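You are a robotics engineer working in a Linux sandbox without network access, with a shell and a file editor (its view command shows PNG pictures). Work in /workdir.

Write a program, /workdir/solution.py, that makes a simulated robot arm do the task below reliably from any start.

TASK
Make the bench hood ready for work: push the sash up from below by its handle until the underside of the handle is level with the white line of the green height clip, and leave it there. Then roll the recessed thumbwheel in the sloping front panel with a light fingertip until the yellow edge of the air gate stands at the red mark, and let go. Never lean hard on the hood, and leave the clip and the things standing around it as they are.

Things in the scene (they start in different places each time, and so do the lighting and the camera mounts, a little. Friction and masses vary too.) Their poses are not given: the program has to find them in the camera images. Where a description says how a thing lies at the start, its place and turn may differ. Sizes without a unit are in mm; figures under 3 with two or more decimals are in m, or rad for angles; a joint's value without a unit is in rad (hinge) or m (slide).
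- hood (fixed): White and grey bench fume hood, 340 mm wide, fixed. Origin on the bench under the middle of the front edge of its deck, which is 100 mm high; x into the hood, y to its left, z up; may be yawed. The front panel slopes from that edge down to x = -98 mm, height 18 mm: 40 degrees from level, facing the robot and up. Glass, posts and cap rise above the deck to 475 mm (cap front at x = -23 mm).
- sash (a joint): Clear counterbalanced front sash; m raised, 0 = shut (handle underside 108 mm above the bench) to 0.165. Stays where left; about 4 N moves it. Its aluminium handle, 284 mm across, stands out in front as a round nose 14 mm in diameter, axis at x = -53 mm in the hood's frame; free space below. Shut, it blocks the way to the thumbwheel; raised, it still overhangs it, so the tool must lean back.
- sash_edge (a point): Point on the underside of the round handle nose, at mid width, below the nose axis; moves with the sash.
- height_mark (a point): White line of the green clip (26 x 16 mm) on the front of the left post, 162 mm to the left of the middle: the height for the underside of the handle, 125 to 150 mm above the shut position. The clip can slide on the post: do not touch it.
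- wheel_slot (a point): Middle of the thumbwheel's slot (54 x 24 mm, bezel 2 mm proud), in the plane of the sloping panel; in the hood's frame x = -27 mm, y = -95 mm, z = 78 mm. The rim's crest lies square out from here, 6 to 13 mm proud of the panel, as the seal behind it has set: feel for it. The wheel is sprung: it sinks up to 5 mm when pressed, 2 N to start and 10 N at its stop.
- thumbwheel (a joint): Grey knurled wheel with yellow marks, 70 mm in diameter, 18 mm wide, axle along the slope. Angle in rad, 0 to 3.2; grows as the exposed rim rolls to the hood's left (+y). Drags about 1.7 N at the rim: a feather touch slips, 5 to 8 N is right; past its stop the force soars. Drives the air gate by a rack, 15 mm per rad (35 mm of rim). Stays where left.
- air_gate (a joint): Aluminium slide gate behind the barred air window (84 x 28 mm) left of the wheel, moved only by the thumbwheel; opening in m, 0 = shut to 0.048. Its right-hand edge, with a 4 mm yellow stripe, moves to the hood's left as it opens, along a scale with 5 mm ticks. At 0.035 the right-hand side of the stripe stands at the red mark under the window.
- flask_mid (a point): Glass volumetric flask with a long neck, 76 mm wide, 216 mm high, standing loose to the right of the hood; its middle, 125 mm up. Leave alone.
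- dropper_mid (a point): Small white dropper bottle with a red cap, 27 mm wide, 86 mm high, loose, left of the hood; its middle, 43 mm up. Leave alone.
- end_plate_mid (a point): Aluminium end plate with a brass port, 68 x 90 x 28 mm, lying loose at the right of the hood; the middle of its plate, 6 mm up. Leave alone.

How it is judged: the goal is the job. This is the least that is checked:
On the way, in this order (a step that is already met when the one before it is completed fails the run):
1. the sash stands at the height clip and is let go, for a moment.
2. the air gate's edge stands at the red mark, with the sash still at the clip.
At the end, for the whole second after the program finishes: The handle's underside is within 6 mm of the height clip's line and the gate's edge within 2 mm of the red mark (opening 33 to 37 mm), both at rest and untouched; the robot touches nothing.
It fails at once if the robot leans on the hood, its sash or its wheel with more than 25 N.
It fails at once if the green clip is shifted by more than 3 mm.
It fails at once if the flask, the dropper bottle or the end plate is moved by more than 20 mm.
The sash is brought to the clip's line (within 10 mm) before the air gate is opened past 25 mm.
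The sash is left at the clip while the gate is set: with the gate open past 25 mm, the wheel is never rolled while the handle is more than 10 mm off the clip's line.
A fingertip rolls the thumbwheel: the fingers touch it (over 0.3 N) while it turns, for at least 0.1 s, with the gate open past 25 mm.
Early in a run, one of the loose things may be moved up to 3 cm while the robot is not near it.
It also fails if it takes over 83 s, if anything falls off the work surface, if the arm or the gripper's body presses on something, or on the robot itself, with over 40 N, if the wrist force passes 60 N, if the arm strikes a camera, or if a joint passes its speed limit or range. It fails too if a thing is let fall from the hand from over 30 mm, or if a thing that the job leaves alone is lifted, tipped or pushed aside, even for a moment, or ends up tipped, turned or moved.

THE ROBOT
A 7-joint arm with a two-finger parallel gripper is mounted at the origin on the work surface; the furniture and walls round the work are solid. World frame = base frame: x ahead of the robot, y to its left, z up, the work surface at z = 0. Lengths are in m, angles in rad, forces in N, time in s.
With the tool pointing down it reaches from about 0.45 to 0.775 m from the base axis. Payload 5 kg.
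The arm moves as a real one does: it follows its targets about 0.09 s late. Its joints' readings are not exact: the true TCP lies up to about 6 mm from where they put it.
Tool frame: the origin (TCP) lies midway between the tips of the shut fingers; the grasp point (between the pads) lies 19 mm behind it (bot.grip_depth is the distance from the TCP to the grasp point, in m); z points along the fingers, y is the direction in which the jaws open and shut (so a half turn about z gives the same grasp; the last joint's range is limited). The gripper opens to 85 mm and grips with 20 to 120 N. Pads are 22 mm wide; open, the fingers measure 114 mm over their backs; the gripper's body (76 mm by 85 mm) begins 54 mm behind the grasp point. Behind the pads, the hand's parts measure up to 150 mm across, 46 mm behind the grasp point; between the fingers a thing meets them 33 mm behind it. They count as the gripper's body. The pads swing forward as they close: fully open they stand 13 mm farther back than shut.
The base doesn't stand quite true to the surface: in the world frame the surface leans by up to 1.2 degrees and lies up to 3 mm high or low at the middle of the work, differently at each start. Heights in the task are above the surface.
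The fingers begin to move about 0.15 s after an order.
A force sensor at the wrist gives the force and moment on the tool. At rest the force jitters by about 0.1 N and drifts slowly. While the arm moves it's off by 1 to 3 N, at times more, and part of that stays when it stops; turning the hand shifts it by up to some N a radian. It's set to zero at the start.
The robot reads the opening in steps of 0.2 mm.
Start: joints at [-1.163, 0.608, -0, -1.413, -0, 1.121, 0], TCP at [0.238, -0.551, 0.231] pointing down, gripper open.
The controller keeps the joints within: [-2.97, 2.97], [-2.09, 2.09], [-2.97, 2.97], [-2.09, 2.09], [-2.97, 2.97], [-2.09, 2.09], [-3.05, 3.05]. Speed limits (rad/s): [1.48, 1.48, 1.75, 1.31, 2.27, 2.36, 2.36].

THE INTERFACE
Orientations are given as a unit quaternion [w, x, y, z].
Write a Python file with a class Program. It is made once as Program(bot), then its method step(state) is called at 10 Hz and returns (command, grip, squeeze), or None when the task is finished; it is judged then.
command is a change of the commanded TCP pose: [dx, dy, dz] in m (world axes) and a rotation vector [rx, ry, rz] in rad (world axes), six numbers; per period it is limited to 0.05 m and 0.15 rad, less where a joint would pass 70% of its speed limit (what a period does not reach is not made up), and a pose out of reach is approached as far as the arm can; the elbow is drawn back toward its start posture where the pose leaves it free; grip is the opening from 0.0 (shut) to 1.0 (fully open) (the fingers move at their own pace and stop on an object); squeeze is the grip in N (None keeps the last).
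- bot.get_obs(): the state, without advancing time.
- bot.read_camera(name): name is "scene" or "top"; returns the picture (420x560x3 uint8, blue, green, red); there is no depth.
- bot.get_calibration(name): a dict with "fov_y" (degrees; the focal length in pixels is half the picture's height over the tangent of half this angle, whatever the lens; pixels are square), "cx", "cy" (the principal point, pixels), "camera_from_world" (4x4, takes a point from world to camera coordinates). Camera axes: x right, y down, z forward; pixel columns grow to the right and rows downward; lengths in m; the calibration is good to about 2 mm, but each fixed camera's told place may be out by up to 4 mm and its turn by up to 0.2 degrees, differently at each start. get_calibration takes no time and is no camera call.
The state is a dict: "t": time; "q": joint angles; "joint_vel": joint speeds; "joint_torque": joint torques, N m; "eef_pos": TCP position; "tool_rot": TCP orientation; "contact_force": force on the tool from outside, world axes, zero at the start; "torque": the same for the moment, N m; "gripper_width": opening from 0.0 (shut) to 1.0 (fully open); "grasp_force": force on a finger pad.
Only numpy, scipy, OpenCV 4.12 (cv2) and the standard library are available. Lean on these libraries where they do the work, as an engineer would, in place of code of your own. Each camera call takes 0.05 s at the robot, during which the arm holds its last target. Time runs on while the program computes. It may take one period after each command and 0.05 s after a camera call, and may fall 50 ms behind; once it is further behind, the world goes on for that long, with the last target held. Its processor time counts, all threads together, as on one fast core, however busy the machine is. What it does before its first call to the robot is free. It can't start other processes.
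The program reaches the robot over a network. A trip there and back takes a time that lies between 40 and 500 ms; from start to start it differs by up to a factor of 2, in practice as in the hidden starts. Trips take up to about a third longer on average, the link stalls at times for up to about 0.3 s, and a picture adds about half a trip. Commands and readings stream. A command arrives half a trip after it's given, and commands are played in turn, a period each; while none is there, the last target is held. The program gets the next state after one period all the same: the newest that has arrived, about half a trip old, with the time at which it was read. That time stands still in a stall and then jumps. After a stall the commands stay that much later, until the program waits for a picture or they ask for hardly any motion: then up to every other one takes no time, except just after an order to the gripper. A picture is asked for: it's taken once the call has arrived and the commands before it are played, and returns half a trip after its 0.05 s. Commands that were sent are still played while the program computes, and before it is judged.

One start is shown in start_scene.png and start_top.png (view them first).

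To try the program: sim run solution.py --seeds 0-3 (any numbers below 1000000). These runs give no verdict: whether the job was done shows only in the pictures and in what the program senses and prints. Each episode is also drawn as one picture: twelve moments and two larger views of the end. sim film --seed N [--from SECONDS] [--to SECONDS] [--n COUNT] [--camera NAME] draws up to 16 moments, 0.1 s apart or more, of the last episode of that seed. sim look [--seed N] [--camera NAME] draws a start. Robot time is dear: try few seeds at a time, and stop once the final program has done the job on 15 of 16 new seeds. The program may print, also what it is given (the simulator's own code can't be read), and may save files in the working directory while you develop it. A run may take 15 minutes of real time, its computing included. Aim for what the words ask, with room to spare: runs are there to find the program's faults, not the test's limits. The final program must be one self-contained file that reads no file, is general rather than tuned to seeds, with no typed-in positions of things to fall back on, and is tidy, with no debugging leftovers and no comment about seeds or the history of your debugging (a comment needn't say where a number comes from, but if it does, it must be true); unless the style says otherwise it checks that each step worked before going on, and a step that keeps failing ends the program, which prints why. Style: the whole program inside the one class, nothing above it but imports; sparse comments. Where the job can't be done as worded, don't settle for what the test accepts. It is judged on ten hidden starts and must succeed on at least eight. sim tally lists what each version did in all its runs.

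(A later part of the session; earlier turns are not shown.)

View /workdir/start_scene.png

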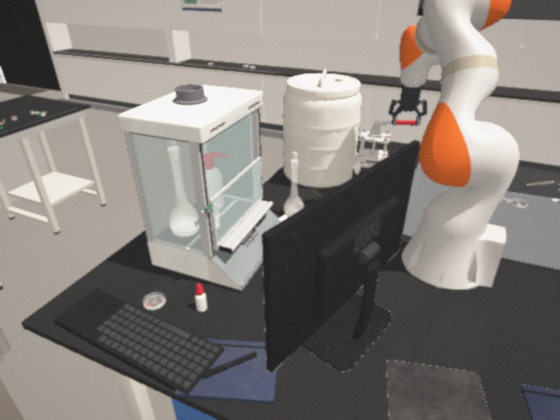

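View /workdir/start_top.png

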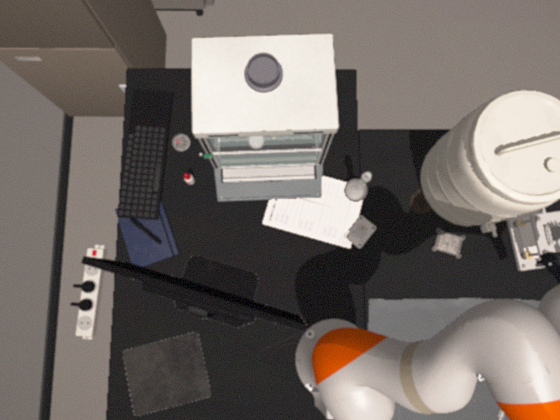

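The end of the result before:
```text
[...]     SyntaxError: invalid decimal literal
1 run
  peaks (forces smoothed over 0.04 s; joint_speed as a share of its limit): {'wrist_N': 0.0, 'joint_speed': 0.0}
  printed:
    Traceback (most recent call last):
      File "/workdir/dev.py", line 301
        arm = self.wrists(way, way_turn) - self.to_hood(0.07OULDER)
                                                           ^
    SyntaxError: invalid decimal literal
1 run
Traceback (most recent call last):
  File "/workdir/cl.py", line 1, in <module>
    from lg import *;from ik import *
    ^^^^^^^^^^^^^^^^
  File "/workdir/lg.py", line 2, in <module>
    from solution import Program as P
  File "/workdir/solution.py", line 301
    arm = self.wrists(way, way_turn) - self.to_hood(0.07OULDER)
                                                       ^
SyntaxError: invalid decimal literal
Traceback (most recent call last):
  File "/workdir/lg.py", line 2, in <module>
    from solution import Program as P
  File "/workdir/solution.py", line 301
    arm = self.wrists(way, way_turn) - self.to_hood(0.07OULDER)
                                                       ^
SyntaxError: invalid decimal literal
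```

```bash
cd /workdir; sed -i 's/0\.07OULDER/self.SHOULDER/g' solution.py; python3 -c "import solution"; cat solution.py; cat wrap.txt
```

```text
import cv2
import numpy as np
from scipy.ndimage import gaussian_filter1d, map_coordinates
from scipy.optimize import least_squares
from scipy.spatial.transform import Rotation as Rot


class Program:
    """Raises the hood's sash to the clip, then rolls the air gate to the red mark.

    Points are in the hood's frame unless they are named world. The steps are
    generators that yield one command per period.
    """

    class Failed(Exception):
        pass

    DT = 0.1
    SHOULDER = np.array([0.0, 0.0, 0.36])
    WRIST_TO_TCP = 0.2993
    WRIST_REACH_MIN = 0.42  # the elbow's limit is met at 0.412
    # Balls that cover the hand and wrist in a picture: distance behind the TCP, radius.
    HAND = ((0.09, 0.028), (0.115, 0.034), (0.14, 0.04), (0.17, 0.043), (0.21, 0.05), (WRIST_TO_TCP, 0.101))
    TRAVEL_HEIGHT = 0.47
    TIP_HALF = np.array([0.011, 0.008])

    NOSE_X, NOSE_R, SASH_SHUT = -0.053, 0.007, 0.108
    SLOT = np.array([-0.027, -0.095, 0.0775])
    WHEEL_R = 0.035
    GATE_GOAL, GATE_PER_RIM, STRIPE = 0.035, 15 / 35, 0.004
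    STROKE = 0.015
    LEFT = np.array([0.0, 1.0, 0.0])
    UP = np.array([0.0, 0.0, 1.0])
    SLOPE = np.array([0.766, 0.0, 0.643])
    NORMAL = np.array([-0.643, 0.0, 0.766])

    # Edges of the hood as each camera sees them, in mm. Kind: 1 = lighter to the
    # right of the direction of travel, 0 = either way, 2 = a dark line.
    EDGES = {
        "top": [
            ((-20, 170, 469.5), (224, 170, 469.5), 1),
            ((221.3, 173, 469.5), (221.3, -173, 469.5), 1),
            ((224, -170, 469.5), (-20, -170, 469.5), 1),
            ((-17.3, -173, 469.5), (-17.3, 173, 469.5), 1),
            ((-98, 170.4, 17), (0, 170.4, 100), 1),
            ((-98, 30, 17), (-98, 170.4, 17), 1),
            ((-98, -170.4, 17), (-98, -100, 17), 0),
            ((-30, -170.4, 75), (-98, -170.4, 17), 0),
        ],
        "scene": [
            ((-8.9, 161.4, 290), (-8.9, 161.4, 425), 2),
            ((-8.9, 161.4, 120), (-8.9, 161.4, 220), 2),
            ((-80, 170.4, 11.2), (210, 170.4, 11.2), 1),
            ((209.7, 170.4, 12), (209.7, 170.4, 95), 1),
            ((-20, 172.7, 435.1), (-20, -172.7, 435.1), 0),
            ((224, 172.7, 435.1), (20, 172.7, 435.1), 0),
            ((221.3, 173, 469.5), (221.3, 0, 469.5), 0),
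            ((-17.3, 173, 469.5), (-17.3, -173, 469.5), 0),
            ((-20, 170, 469.5), (224, 170, 469.5), 0),
            ((-98, 170.4, 17), (0, 170.4, 100), 0),
        ],
    }
    PIXEL_SHIFT = -0.28  # fitted together with the edges
    LINE_RISE = 0.001  # from the middle of the clip's green to its white line
    END_CAP_RISE = 0.0078  # from the handle's underside to the middle of its end cap
    CAP_TOP, CAP_SIZE, CAP_MID_X = 0.47, (0.24, 0.34), 0.102
    # Spread of: hood x, y, yaw; bench height and lean; each camera's place and turn.
    SPREAD = np.array([1, 1, 1, 0.002, 0.009, 0.009] + ([0.0025] * 3 + [0.002] * 3) * 2)

    def __init__(self, bot):
        self.bot = bot
        self.cal = {name: bot.get_calibration(name) for name in self.EDGES}
        self.state = self.aim = self.mark = None
        self.bias = np.zeros(3)
        self.press = 6.0
        self.sash_height = self.SASH_SHUT
        self.job = self.run()

    def step(self, state):
        self.state = state
        try:
            return next(self.job), 0.0, 40.0
        except StopIteration:
            return None

    def run(self):
        try:
            self.find_hood()
            yield from self.travel()
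            yield from self.raise_sash()
            yield from self.reach_wheel()
            yield from self.gauge_wheel()
            yield from self.set_gate()
            if abs(self.sash_gap()) > 0.005:
                raise self.Failed("the sash has left the clip's line")
            yield from self.move(self.aim + 0.012 * self.UP)
            print("Done")
        except self.Failed as error:
            print("Stopped:", error)
            if self.aim is not None:
                yield from self.move(self.aim - [0.012, 0, 0])
        if self.aim is not None:
            yield from self.settle()

    # ---- vision ----

    def picture(self, name):
        return self.bot.read_camera(name).astype(np.float32)

    def focal(self, name):
        return 210 / np.tan(np.radians(self.cal[name]["fov_y"]) / 2)

    @staticmethod
    def hood_pose(fit):
        """The hood stands on a bench that leans about the middle of the work."""
        turn = Rot.from_rotvec([fit[4], fit[5], 0]) * Rot.from_rotvec([0, 0, fit[2]])
        height = fit[3] + fit[4] * (fit[1] - 0.1) - fit[5] * (fit[0] - 0.55)
        return turn, np.array([fit[0], fit[1], height])

    def project(self, name, points, fit=None):
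        fit = self.fit if fit is None else fit
        turn, origin = self.hood_pose(fit)
        cal = self.cal[name]
        told = np.asarray(cal["camera_from_world"])
        error = fit[6:12] if name == "top" else fit[12:18]
        p = (np.asarray(points) @ turn.as_matrix().T + origin) @ told[:3, :3].T + told[:3, 3]
        p = p @ Rot.from_rotvec(error[3:]).as_matrix().T + error[:3]
        return p[..., :2] / p[..., 2:] * self.focal(name) + [cal["cx"], cal["cy"]] + self.PIXEL_SHIFT

    def sample(self, name, image, points):
        uv = self.project(name, points).astype(np.float32)
        return cv2.remap(image, uv[..., 0], uv[..., 1], cv2.INTER_CUBIC)

    def find_cap(self, image):
        """Rough hood pose from the bright rectangle of its cap, seen from above."""
        cal = self.cal["top"]
        camera = np.linalg.inv(cal["camera_from_world"])
        grey = cv2.morphologyEx(image.min(2), cv2.MORPH_OPEN, np.ones((7, 7)))
        found = []
        for level in range(110, 230, 15):
            mask = (grey > level).astype(np.uint8)
            for outline in cv2.findContours(mask, cv2.RETR_EXTERNAL, cv2.CHAIN_APPROX_NONE)[0]:
                if len(outline) < 200:
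                    continue
                xy = (outline[:, 0] - [cal["cx"], cal["cy"]]) / self.focal("top")
                rays = np.c_[xy, np.ones(len(xy))] @ camera[:3, :3].T
                flat = camera[:3, 3] + rays * (self.CAP_TOP - camera[2, 3]) / rays[:, 2:]
                flat = flat[:, :2].astype(np.float32)
                middle, (depth, width), angle = cv2.minAreaRect(flat)
                if depth > width:
                    depth, width, angle = width, depth, angle + 90
                misfit = np.abs(np.subtract((depth, width), self.CAP_SIZE)).sum()
                misfit += 0.3 * (1 - cv2.contourArea(flat) / (depth * width))
                yaw = np.radians((angle + 90) % 180 - 90)
                ahead = np.array([np.cos(yaw), np.sin(yaw)])
                # The cap's far edge may lie outside the picture, so go by the near one.
                front = np.array(middle) - depth / 2 * ahead
                found.append((misfit, *(front + (self.CAP_SIZE[0] / 2 - self.CAP_MID_X) * ahead), yaw))
        if not found or min(found)[0] > 0.08:
            raise self.Failed("the hood's cap is not in view")
        return np.r_[min(found)[1:], np.zeros(15)]

    def match_edges(self, name, grey, points, reach):
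        """For each model point: the nearby image edge, its normal and whether it is clear."""
        pixels = self.project(name, points)
        along = pixels[:, -1] - pixels[:, 0]
        normals = (along[:, ::-1] * [-1, 1] / np.linalg.norm(along, axis=1, keepdims=True))[:, None]
        offsets = np.arange(-reach - 1, reach + 1.01, 0.25)
        at = pixels[:, :, None] + offsets[:, None] * normals[:, :, None]
        profile = map_coordinates(grey, [at[..., 1], at[..., 0]], mode="nearest")
        rise = profile[..., 6:-2] - profile[..., 2:-6]
        dip = profile[..., 8:] + profile[..., :-8] - 2 * profile[..., 4:-4]
        kinds = np.array([edge[2] for edge in self.EDGES[name]])[:, None, None]
        score = np.choose(kinds, [np.abs(rise), rise, dip])
        best = score.argmax(-1)
        clear = (best > 0) & (best < score.shape[-1] - 1) & (score.max(-1) > 7)
        return pixels + offsets[4:-4][best][..., None] * normals, normals, clear

    def find_hood(self):
        images = {name: self.picture(name) for name in self.EDGES}
        self.fit = self.find_cap(images["top"])
        share = np.linspace(0.08, 0.92, 24)[:, None]
        points = {name: np.array([a + share * np.subtract(b, a) for a, b, _ in edges]) / 1000
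                  for name, edges in self.EDGES.items()}

        def misses(fit):
            return np.concatenate([
                (((self.project(name, points[name], fit) - seen) * normals).sum(-1) * clear).ravel()
                for name, (seen, normals, clear) in matches.items()])

        def residuals(fit):
            miss = misses(fit)
            return np.r_[0.5 * np.sign(miss) * np.sqrt(np.log1p(4 * miss ** 2)), fit[3:] / self.SPREAD[3:]]

        for reach in (7, 4, 2.5, 1.5):
            matches = {name: self.match_edges(name, images[name].mean(2), points[name], reach)
                       for name in self.EDGES}
            self.fit = least_squares(residuals, self.fit, x_scale=np.minimum(self.SPREAD, 0.01), max_nfev=10).x
        clear = np.concatenate([match[2].ravel() for match in matches.values()])
        if np.mean(clear & (np.abs(misses(self.fit)) < 0.7)) < 0.6:
            raise self.Failed("the hood's outline does not fit the pictures")
        self.turn, self.origin = self.hood_pose(self.fit)
        self.clip_height = self.see_clip(images["scene"])
        print(f"Hood x, y, yaw {self.fit[:3].round(3)}; clip at {self.clip_height * 1000:.1f} mm")

    def see_clip(self, image):
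        """Height of the clip's white line."""
        x, z = np.meshgrid(np.arange(-0.045, 0.025, 0.0005), np.arange(0.2, 0.29, 0.0005))
        patch = self.sample("scene", image, np.dstack([x, np.full_like(x, 0.162), z]))
        green = (patch[..., 1] - patch[..., [0, 2]].max(2)) / (patch.mean(2) + 20)
        if green.max() < 0.1:
            raise self.Failed("the green clip is not in view")
        weight = np.clip(green / green.max() - 0.2, 0, 0.3)
        blobs = cv2.connectedComponents((weight > 0).astype(np.uint8))[1]
        weight *= blobs == blobs.flat[green.argmax()]
        return np.average(z, weights=weight) + self.LINE_RISE

    def see_sash(self, image):
        """Height of the raised handle's underside, from the black cap on its left end,
        or None if that is hidden."""
        x, z = np.meshgrid(np.arange(-0.04, -0.024, 0.001), self.clip_height + np.arange(-0.06, 0.04, 0.00025))
        shade = self.sample("scene", image.mean(2), np.dstack([x, np.full_like(x, 0.142), z])).mean(1)
        smooth = np.log(gaussian_filter1d(shade, 6) + 10)
        span = 44
        dark = np.minimum(smooth[2 * span:], smooth[:-2 * span]) - smooth[span:-span]
        if dark.max() < 0.3:
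            return None
        middle = dark.argmax() + span
        rise = gaussian_filter1d(shade, 3, order=1)
        lower = middle - span + rise[middle - span:middle].argmin()
        upper = middle + rise[middle:middle + span].argmax()
        return (z[lower, 0] + z[upper, 0]) / 2 - self.END_CAP_RISE

    def sash_gap(self, if_hidden=None):
        height = self.see_sash(self.picture("scene"))
        if height is None:
            if if_hidden is None:
                raise self.Failed("the sash's handle is not in view")
            return if_hidden
        self.sash_height = height
        return self.clip_height - height

    def see_gate(self, top):
        """Opening of the gate from its yellow stripe and the red mark, or None if hidden.
        The handle hides the panel from `top` up the slope."""
        y, s = np.arange(-0.047, 0.025, 0.00025), np.arange(-0.03, 0.012, 0.001)
        points = self.SLOT * [1, 0, 1] + y[:, None] * self.LEFT + s[:, None, None] * self.SLOPE
        patch = self.sample("top", self.picture("top"), points)

        def line(rows, colour, ground):
            """Place and strength of a coloured line, with the light's tint taken out."""
            own, other = (rows @ colour).mean(0), (rows @ ground).mean(0)
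            profile = gaussian_filter1d(own - other * np.median(own / (other + 1e-3)), 3)
            weight = np.clip(profile - 0.35 * profile.max(), 0, None) * (np.abs(y - y[profile.argmax()]) < 0.006)
            return (weight @ y) / (weight.sum() + 1e-9), profile.max()

        stripe, yellowness = line(patch[(s > -0.014) & (s < top)], [0, 0.5, 0.5], [1, 0, 0])
        mark, redness = line(patch[s < -0.017], [0, 0, 1], [0.5, 0.5, 0])
        if self.mark is None and redness > 8:
            self.mark = mark
        if yellowness < 8 or self.mark is None:
            return None
        return self.GATE_GOAL + stripe - self.STRIPE / 2 - self.mark

    # ---- motion ----

    def to_hood(self, world):
        return self.turn.inv().apply(world - self.origin)

    def tcp(self):
        return self.to_hood(self.state["eef_pos"])

    def tool(self):
        return self.turn.inv() * Rot.from_quat(self.state["tool_rot"], scalar_first=True)

    def force(self):
        return self.turn.inv().apply(self.state["contact_force"]) - self.bias

    def command(self, point, turn=None):
        turn = self.aim_turn if turn is None else turn
        change = self.turn.apply([point - self.aim, (turn * self.aim_turn.inv()).as_rotvec()])
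        self.aim, self.aim_turn = point, turn
        return change.ravel()

    @staticmethod
    def ease(share):
        return (1 - np.cos(np.pi * np.clip(share, 0, 1))) / 2

    def shares(self, seconds):
        count = int(np.ceil(seconds / self.DT)) + 1
        return self.ease(np.arange(1, count + 1) / count)

    def move(self, point, turn=None, speed=0.12, limit=np.inf):
        """A straight move, bowed outwards where it would fold the elbow to its limit."""
        start, first = self.aim, self.aim_turn
        swing = np.zeros(3) if turn is None else (turn * first.inv()).as_rotvec()
        for share in self.shares(max(np.linalg.norm(point - start) / speed, np.linalg.norm(swing) / 0.4)):
            if np.linalg.norm(self.force()) > limit:
                raise self.Failed("the hand met something on its way")
            way, way_turn = start + share * (point - start), Rot.from_rotvec(share * swing) * first
            arm = self.wrists(way, way_turn) - self.to_hood(self.SHOULDER)
            bow = max((self.WRIST_REACH_MIN - 0.002) / np.linalg.norm(arm) - 1, 0) * arm
            yield self.command(way + bow, way_turn)

    def hold(self, periods):
        for _ in range(periods):
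            yield np.zeros(6)

    def settle(self):
        """Waits until fresh readings show the arm at rest."""
        still = 0
        for _ in range(30):
            time, point = self.state["t"], self.tcp()
            yield np.zeros(6)
            if self.state["t"] > time:
                still = still + 1 if np.linalg.norm(self.tcp() - point) < 0.00012 else 0
                if still >= (1 if np.linalg.norm(self.tcp() - self.aim) < 0.0003 else 5):
< truncated lines 318-335 >
...sarray(points) - turn.apply([0, 0, self.WRIST_TO_TCP])

    def within_reach(self, wrists):
        return np.linalg.norm(wrists - self.to_hood(self.SHOULDER), axis=-1) > self.WRIST_REACH_MIN

    def stance(self, pitch, points, options):
        """The first (lean, shift to the left) that lets the elbow unfold enough at all points,
        with the tool pitched down towards the hood and its wrist leaning left. Returns
        the tool's turn and the shift. Lean draws the elbow over the furniture on the left."""
        x = np.array([np.sin(pitch), 0, np.cos(pitch)])
        for degrees, shift in options:
            lean = np.radians(degrees)
            z = np.cos(lean) * np.cross(self.LEFT, x) - np.sin(lean) * self.LEFT
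            turn = Rot.from_matrix(np.c_[x, np.cross(z, x), z])
            if self.within_reach(self.wrists(points, turn) + shift * self.LEFT).all():
                return turn, shift
        raise self.Failed("the hood stands too near the arm")

    def travel(self):
        """Rises above the things on the bench and swings round to the front of the hood."""
        self.aim, self.aim_turn = self.tcp(), self.tool()
        start, first = np.array(self.state["eef_pos"]), self.turn * self.aim_turn
        front = self.turn.apply([-0.16, -0.04, 0]) + self.origin
        radii = np.hypot(*start[:2]), min(np.hypot(*front[:2]), 0.44)
        bearings = np.arctan2(start[1], start[0]), np.arctan2(front[1], front[0])
        for share in np.arange(1, 45) / 44:
            rise, draw, swing = self.ease([share / 0.45, (share - 0.1) / 0.5, (share - 0.3) / 0.7])
            radius, bearing = np.interp(draw, (0, 1), radii), np.interp(swing, (0, 1), bearings)
            height = np.interp(rise, (0, 1), (start[2], self.TRAVEL_HEIGHT))
            world = np.array([radius * np.cos(bearing), radius * np.sin(bearing), height])
            turn = Rot.from_rotvec([0, 0, bearing - bearings[0]]) * first
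            yield self.command(self.to_hood(world), self.turn.inv() * turn)

    # ---- sash ----

    def lift(self, rise, speed):
        """Pushes straight up, giving way when the handle wedges against the fingers."""
        for step in rise * np.diff(self.shares(rise / speed), prepend=0):
            force = self.force()
            if np.linalg.norm(force) > 19:
                raise self.Failed("the sash jams")
            yield self.command(self.aim + [2e-5 * min(force[0] + 7, 0), 0, step])

    def raise_sash(self):
        pitch, y = np.radians(62), -0.05
        face = np.array([np.sin(pitch), 0, np.cos(pitch)])

        def under(height):
            """TCP with the handle's nose lying on the side of the shut fingers."""
            nose = np.array([self.NOSE_X, y, height + self.NOSE_R])
            return nose - (self.NOSE_R + self.TIP_HALF[0]) * face + 0.018 * np.cross(self.LEFT, face)

        # A little lean keeps the wrist from lining up; beyond that, pushing farther left is better.
        options = [(lean, 0) for lean in range(12)] + [(12, shift) for shift in np.arange(0, 0.07, 0.005)]
        options += [(lean, 0.07) for lean in range(12, 50)]
        turn, shift = self.stance(pitch, [under(height) for height in (0.09, 0.12, 0.15)], options)
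        y += shift
        # The tip passes in front of the nose by pitching about the wrist, which has little room behind.
        ahead = np.array([-0.022, 0, -0.004])
        steep = Rot.from_rotvec(ahead[0] / turn.apply([0, 0, self.WRIST_TO_TCP])[2] * self.LEFT) * turn
        yield from self.move(under(self.sash_height + 0.13) + ahead, steep, speed=0.16, limit=15)
        for _ in range(2):
            yield from self.move(under(self.sash_height) + ahead, steep, limit=15)
            yield from self.arrive()
            yield from self.move(under(self.sash_height - 0.019), turn, speed=0.04, limit=12)
            gap = self.clip_height - self.sash_height
            if gap > 0.06:
                yield from self.lift(0.045, 0.025)
                yield from self.lift(gap - 0.045, 0.05)
            else:
                yield from self.lift(gap, 0.025)
            # Still short of the line, the handle may be hidden: then it first rises a little more.
            for if_hidden in (0.014, None, None, None):
                yield from self.settle()
                gap = self.sash_gap(if_hidden)
                if gap < 0.0015:
                    break
                yield from self.lift(min(gap, 0.04), 0.025)
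            # The touch tells how far off the arm is up the slope, where the wheel is narrow.
            self.slope_error = (self.tcp() - under(self.sash_height)) @ face
            yield from self.move(self.aim + [-0.008, 0, -0.012], speed=0.05)
            yield from self.move(self.aim + [-0.004, 0, -0.025], speed=0.08)
            gap = self.sash_gap()
            if abs(gap) < 0.004:
                print(f"Handle at {self.sash_height * 1000:.1f} mm")
                return
            if gap < 0:
                raise self.Failed("the sash went past the clip's line")
        raise self.Failed("the sash does not stay at the clip's line")

    # ---- thumbwheel ----

    def panel(self, y, height):
        """TCP for the fingertip's edge at a height over the panel, y from the slot's middle."""
        return self.base + y * self.LEFT + height * self.NORMAL

    def on_panel(self):
        point = self.tcp() - self.base
        return point @ self.LEFT, point @ self.NORMAL

    def rim(self, y):
        """Height of the fingertip on the rim, from the crest, at y from the wheel's middle."""
        across = np.asarray(y)[..., None] + self.edge @ self.LEFT
        arc = np.sqrt(np.clip(self.WHEEL_R ** 2 - across ** 2, 0, None)) - self.WHEEL_R
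        return (arc - self.edge @ self.NORMAL).max(-1)

    def load(self):
        return self.force() @ self.NORMAL

    def reach_wheel(self):
        """Comes to the wheel as steeply as the raised handle allows, one edge of the tip lowest."""
        nose = np.array([self.NOSE_X, 0, self.sash_height + self.NOSE_R]) - (self.SLOT - [0.013, 0, 0.001])
        pitch = np.arctan2(nose[2], -nose[0]) - np.arcsin(0.072 / np.hypot(nose[0], nose[2]))
        spot = self.SLOT + self.slope_error * self.SLOPE
        extremes = [spot - 0.011 * self.SLOPE - 0.015 * self.LEFT + height * self.NORMAL for height in (0.005, 0.022)]
        turn, _ = self.stance(min(pitch, np.radians(63)), extremes, [(lean, 0) for lean in range(-8, 50)])
        edge = turn.apply([[*self.TIP_HALF * [1, share], 0] for share in np.linspace(-1, 1, 33)])
        lowest = (edge @ self.NORMAL).min() * self.NORMAL + (edge @ self.SLOPE).mean() * self.SLOPE
        self.base, self.edge = spot - lowest, edge - lowest
        ys = np.arange(-0.015, 0.0151, 0.0005)
        self.crest = ys[(self.rim(ys - 0.008) + self.rim(ys + 0.008)).argmax()]
        yield from self.move(self.panel(self.crest + 0.007, 0.02), turn, limit=12)

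    def descend(self, y, load, lead):
        """Lowers the fingertip until it bears a load; returns the height at which it did and
        the stiffness there. The target leads the last reading by little, as the link may
        stall and the wheel may meet its stop at any depth."""
        height = (self.aim - self.base) @ self.NORMAL
        trace = [(0.0, self.on_panel()[1]), (self.load(), self.on_panel()[1])]
        while trace[-1][0] < load:
            if trace[-1][1] < -0.007 or self.state["t"] > 60:
                raise self.Failed("the fingertip did not find the thumbwheel")
            height = max(height - lead / 4, min(height, trace[-1][1] - lead))
            yield self.command(self.panel(y, height))
            trace.append((self.load(), self.on_panel()[1]))
        met = np.interp(load, *zip(*trace[-2:]))
        yield self.command(self.panel(y, met))
        lighter = [seen for seen in trace if seen[0] < load - 2] or trace[:1]
        return met, (load - lighter[-1][0]) / max(lighter[-1][1] - met, 1e-4)

    def feel(self, y):
        """Height of the first touch, confirmed at rest, where the force reads true."""
        for _ in range(6):
            yield from self.arrive()
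            touch, _ = yield from self.descend(y, 1.3, 0.0012)
            yield self.command(self.panel(y, touch - 0.0003))
            yield from self.hold(3)
            yield from self.settle()
            if self.load() > 1.1:
                return touch
            yield from self.move(self.panel(y, touch + 0.001))
        raise self.Failed("no touch on the thumbwheel could be confirmed")

    def gauge_wheel(self):
        """Feels both flanks of the rim for its middle, then presses to learn how it gives."""
        left_y, right_y = self.crest + 0.007, self.crest - 0.007
        left = yield from self.feel(left_y)
        yield from self.move(self.panel(left_y, left + 0.0035), speed=0.03)
        yield from self.move(self.panel(right_y, left + 0.0035), speed=0.05)
        right = yield from self.feel(right_y)
        shifts = np.arange(-0.012, 0.0121, 0.0001)
        misfit = self.rim(left_y - shifts) - self.rim(right_y - shifts) - (left - right)
        self.middle = shifts[((misfit / 0.0002) ** 2 + (shifts / 0.004) ** 2).argmin()]
        drop = self.rim(right_y - self.middle)
        self.clear = right - drop + 0.003
        pressed, self.stiffness = yield from self.descend(right_y, self.press - 0.5, 0.0005)
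        self.level = pressed - drop
        yield from self.move(self.panel(right_y, self.clear), speed=0.03)

    def roll(self, length):
        """One stroke over the crest under a light load."""
        start, end = self.middle + self.crest + length * np.array([-0.5, 0.5])
        yield from self.move(self.panel(start, self.clear), speed=0.1, limit=12)
        yield from self.arrive()
        yield from self.move(self.panel(start, self.level + self.rim(start - self.middle)), speed=0.014, limit=18)
        for y in np.r_[start, start, np.linspace(start, end, int(abs(length) / 0.0012) + 3), end, end]:
            load, (seen_y, seen_height) = self.load(), self.on_panel()
            if load > 18:
                raise self.Failed("the load on the thumbwheel is too high")
            if load > self.press + 3:
                self.stiffness = 10000.0
            seen_level = seen_height - self.rim(seen_y - self.middle)
            if seen_level < self.level + 0.0004:
                wanted = seen_level + (load - self.press) / np.clip(2 * self.stiffness, 6000, 16000)
                self.level += 0.25 * (wanted - self.level)
            yield self.command(self.panel(y, self.level + self.rim(y - self.middle)))
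        yield from self.move(self.panel(end, self.clear), speed=0.025)

    def look_at_gate(self):
        """Steps back just far enough for the top camera to see the gate, and reads it."""
        camera = self.to_hood(np.linalg.inv(self.cal["top"]["camera_from_world"])[:3, 3])
        spots = [(-0.005, -0.027 if self.mark is None else -0.01), (-0.02, -0.01), (-0.04, -0.01)]
        sights = [self.SLOT * [1, 0, 1] + y * self.LEFT + s * self.SLOPE - camera for y, s in spots]
        past_handle = np.array([self.NOSE_X - self.NOSE_R, 0, self.sash_height + self.NOSE_R]) - camera
        shadow = camera + past_handle * ((self.SLOT - camera) @ self.NORMAL) / (past_handle @ self.NORMAL)
        top = max((shadow - self.SLOT) @ self.SLOPE, -0.006)
        steps = np.mgrid[0:-0.0601:-0.004, -0.03:0.0801:0.005, 0:1].reshape(3, -1).T
        steps = steps[np.linalg.norm(steps, axis=1).argsort()]
        places, back = self.aim + steps, self.aim_turn.apply([0, 0, -1])
        apart = np.min([np.linalg.norm(np.cross(places + behind * back - camera, sight), axis=1)
                        / np.linalg.norm(sight) - radius for sight in sights for behind, radius in self.HAND], 0)
        for margin in (0, 0.006, 0.012):
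            good = self.within_reach(self.wrists(places, self.aim_turn)) & (apart > margin)
            if good.any():
                yield from self.move(places[good.argmax()], speed=0.12)
            opening = self.see_gate(top)
            if opening is not None:
                return opening
        raise self.Failed("the gate's stripe and the red mark are not in view")

    def set_gate(self):
        """Rolls in strokes. A pixel spans about 3 mm of the gate, so the readings are
        blended with the distance rolled in a Kalman filter."""
        opening, variance, idle = (yield from self.look_at_gate()), 0.0007 ** 2, 0
        while abs(self.GATE_GOAL - opening) > 0.0006:
            if self.state["t"] > 74:
                raise self.Failed(f"out of time with the gate at {opening * 1000:.1f} mm")
            length = (self.GATE_GOAL - opening) / self.GATE_PER_RIM
            length /= np.ceil(abs(length) / self.STROKE)
            yield from self.roll(length)
            expected = opening + length * self.GATE_PER_RIM
            surprise = (yield from self.look_at_gate()) - expected
            variance += 0.0003 ** 2
            if abs(surprise) > 0.002:
                variance += surprise ** 2
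            idle = idle + 1 if abs(length) > 0.008 and surprise / length < -0.6 * self.GATE_PER_RIM else 0
            if idle == 3:
                raise self.Failed("the fingertip slips on the thumbwheel")
            if idle:
                self.press = 8.0
            gain = variance / (variance + 0.0007 ** 2)
            opening, variance = expected + gain * surprise, variance * (1 - gain)
        print(f"Gate at {opening * 1000:.1f} mm")

import pickle as _pk
_P = Program
class _Bot:
    def __init__(s,b,o): s.b=b; s.o=o
    def __getattr__(s,n): return getattr(s.b,n)
    def read_camera(s,n):
        im=s.b.read_camera(n); s.o.put('im',(n,s.o.state['t'],im)); return im
class Program(_P):
    def __init__(s,bot):
        _P.__init__(s,_Bot(bot,s)); n=int(abs(s.cal['top']['camera_from_world'][0][3])*1e6); print('log',n)
        s.f=open('/workdir/runs/%d.pkl'%n,'wb'); s.put('cal',s.cal)
    def put(s,k,v): _pk.dump((k,v),s.f); s.f.flush()
    def step(s,st):
        try: r=_P.step(s,st)
        except Exception:
            import traceback; print(traceback.format_exc()); r=None
        s.put('st',st); s.put('aim',getattr(s,'aim',np.zeros(3))); s.put('fit',s.fit)
        return r
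    def see_gate(s):
        r=_P.see_gate(s); print('  see %.1f'%s.state['t'],'open',r and round(r*1000,2),'mark',s.mark and round(s.mark*1e3,2),'at',((s.aim-s.base)*1e3).round(0)); return r
    def gauge_wheel(s):
        yield from _P.gauge_wheel(s); print('  wheel %.1f slope %.1f middle %.1f top %.1f level %.1f k %.0f crest %.1f'%(s.state['t'],s.slope_error*1e3,s.middle*1e3,s.clear*1e3-3,s.level*1e3,s.stiffness,s.crest*1e3))
    def roll(s,l):
        F=[]
        for c in _P.roll(s,l):
            F.append(s.load()); yield c
        pk=max(F); F=np.array(F[-int(abs(l)/.0012)-5:-1]); print('  roll %.1f (gate %.2f) F %.1f..%.1f mean %.1f'%(l*1e3,l*428.6,F.min(),pk,F.mean()))
```

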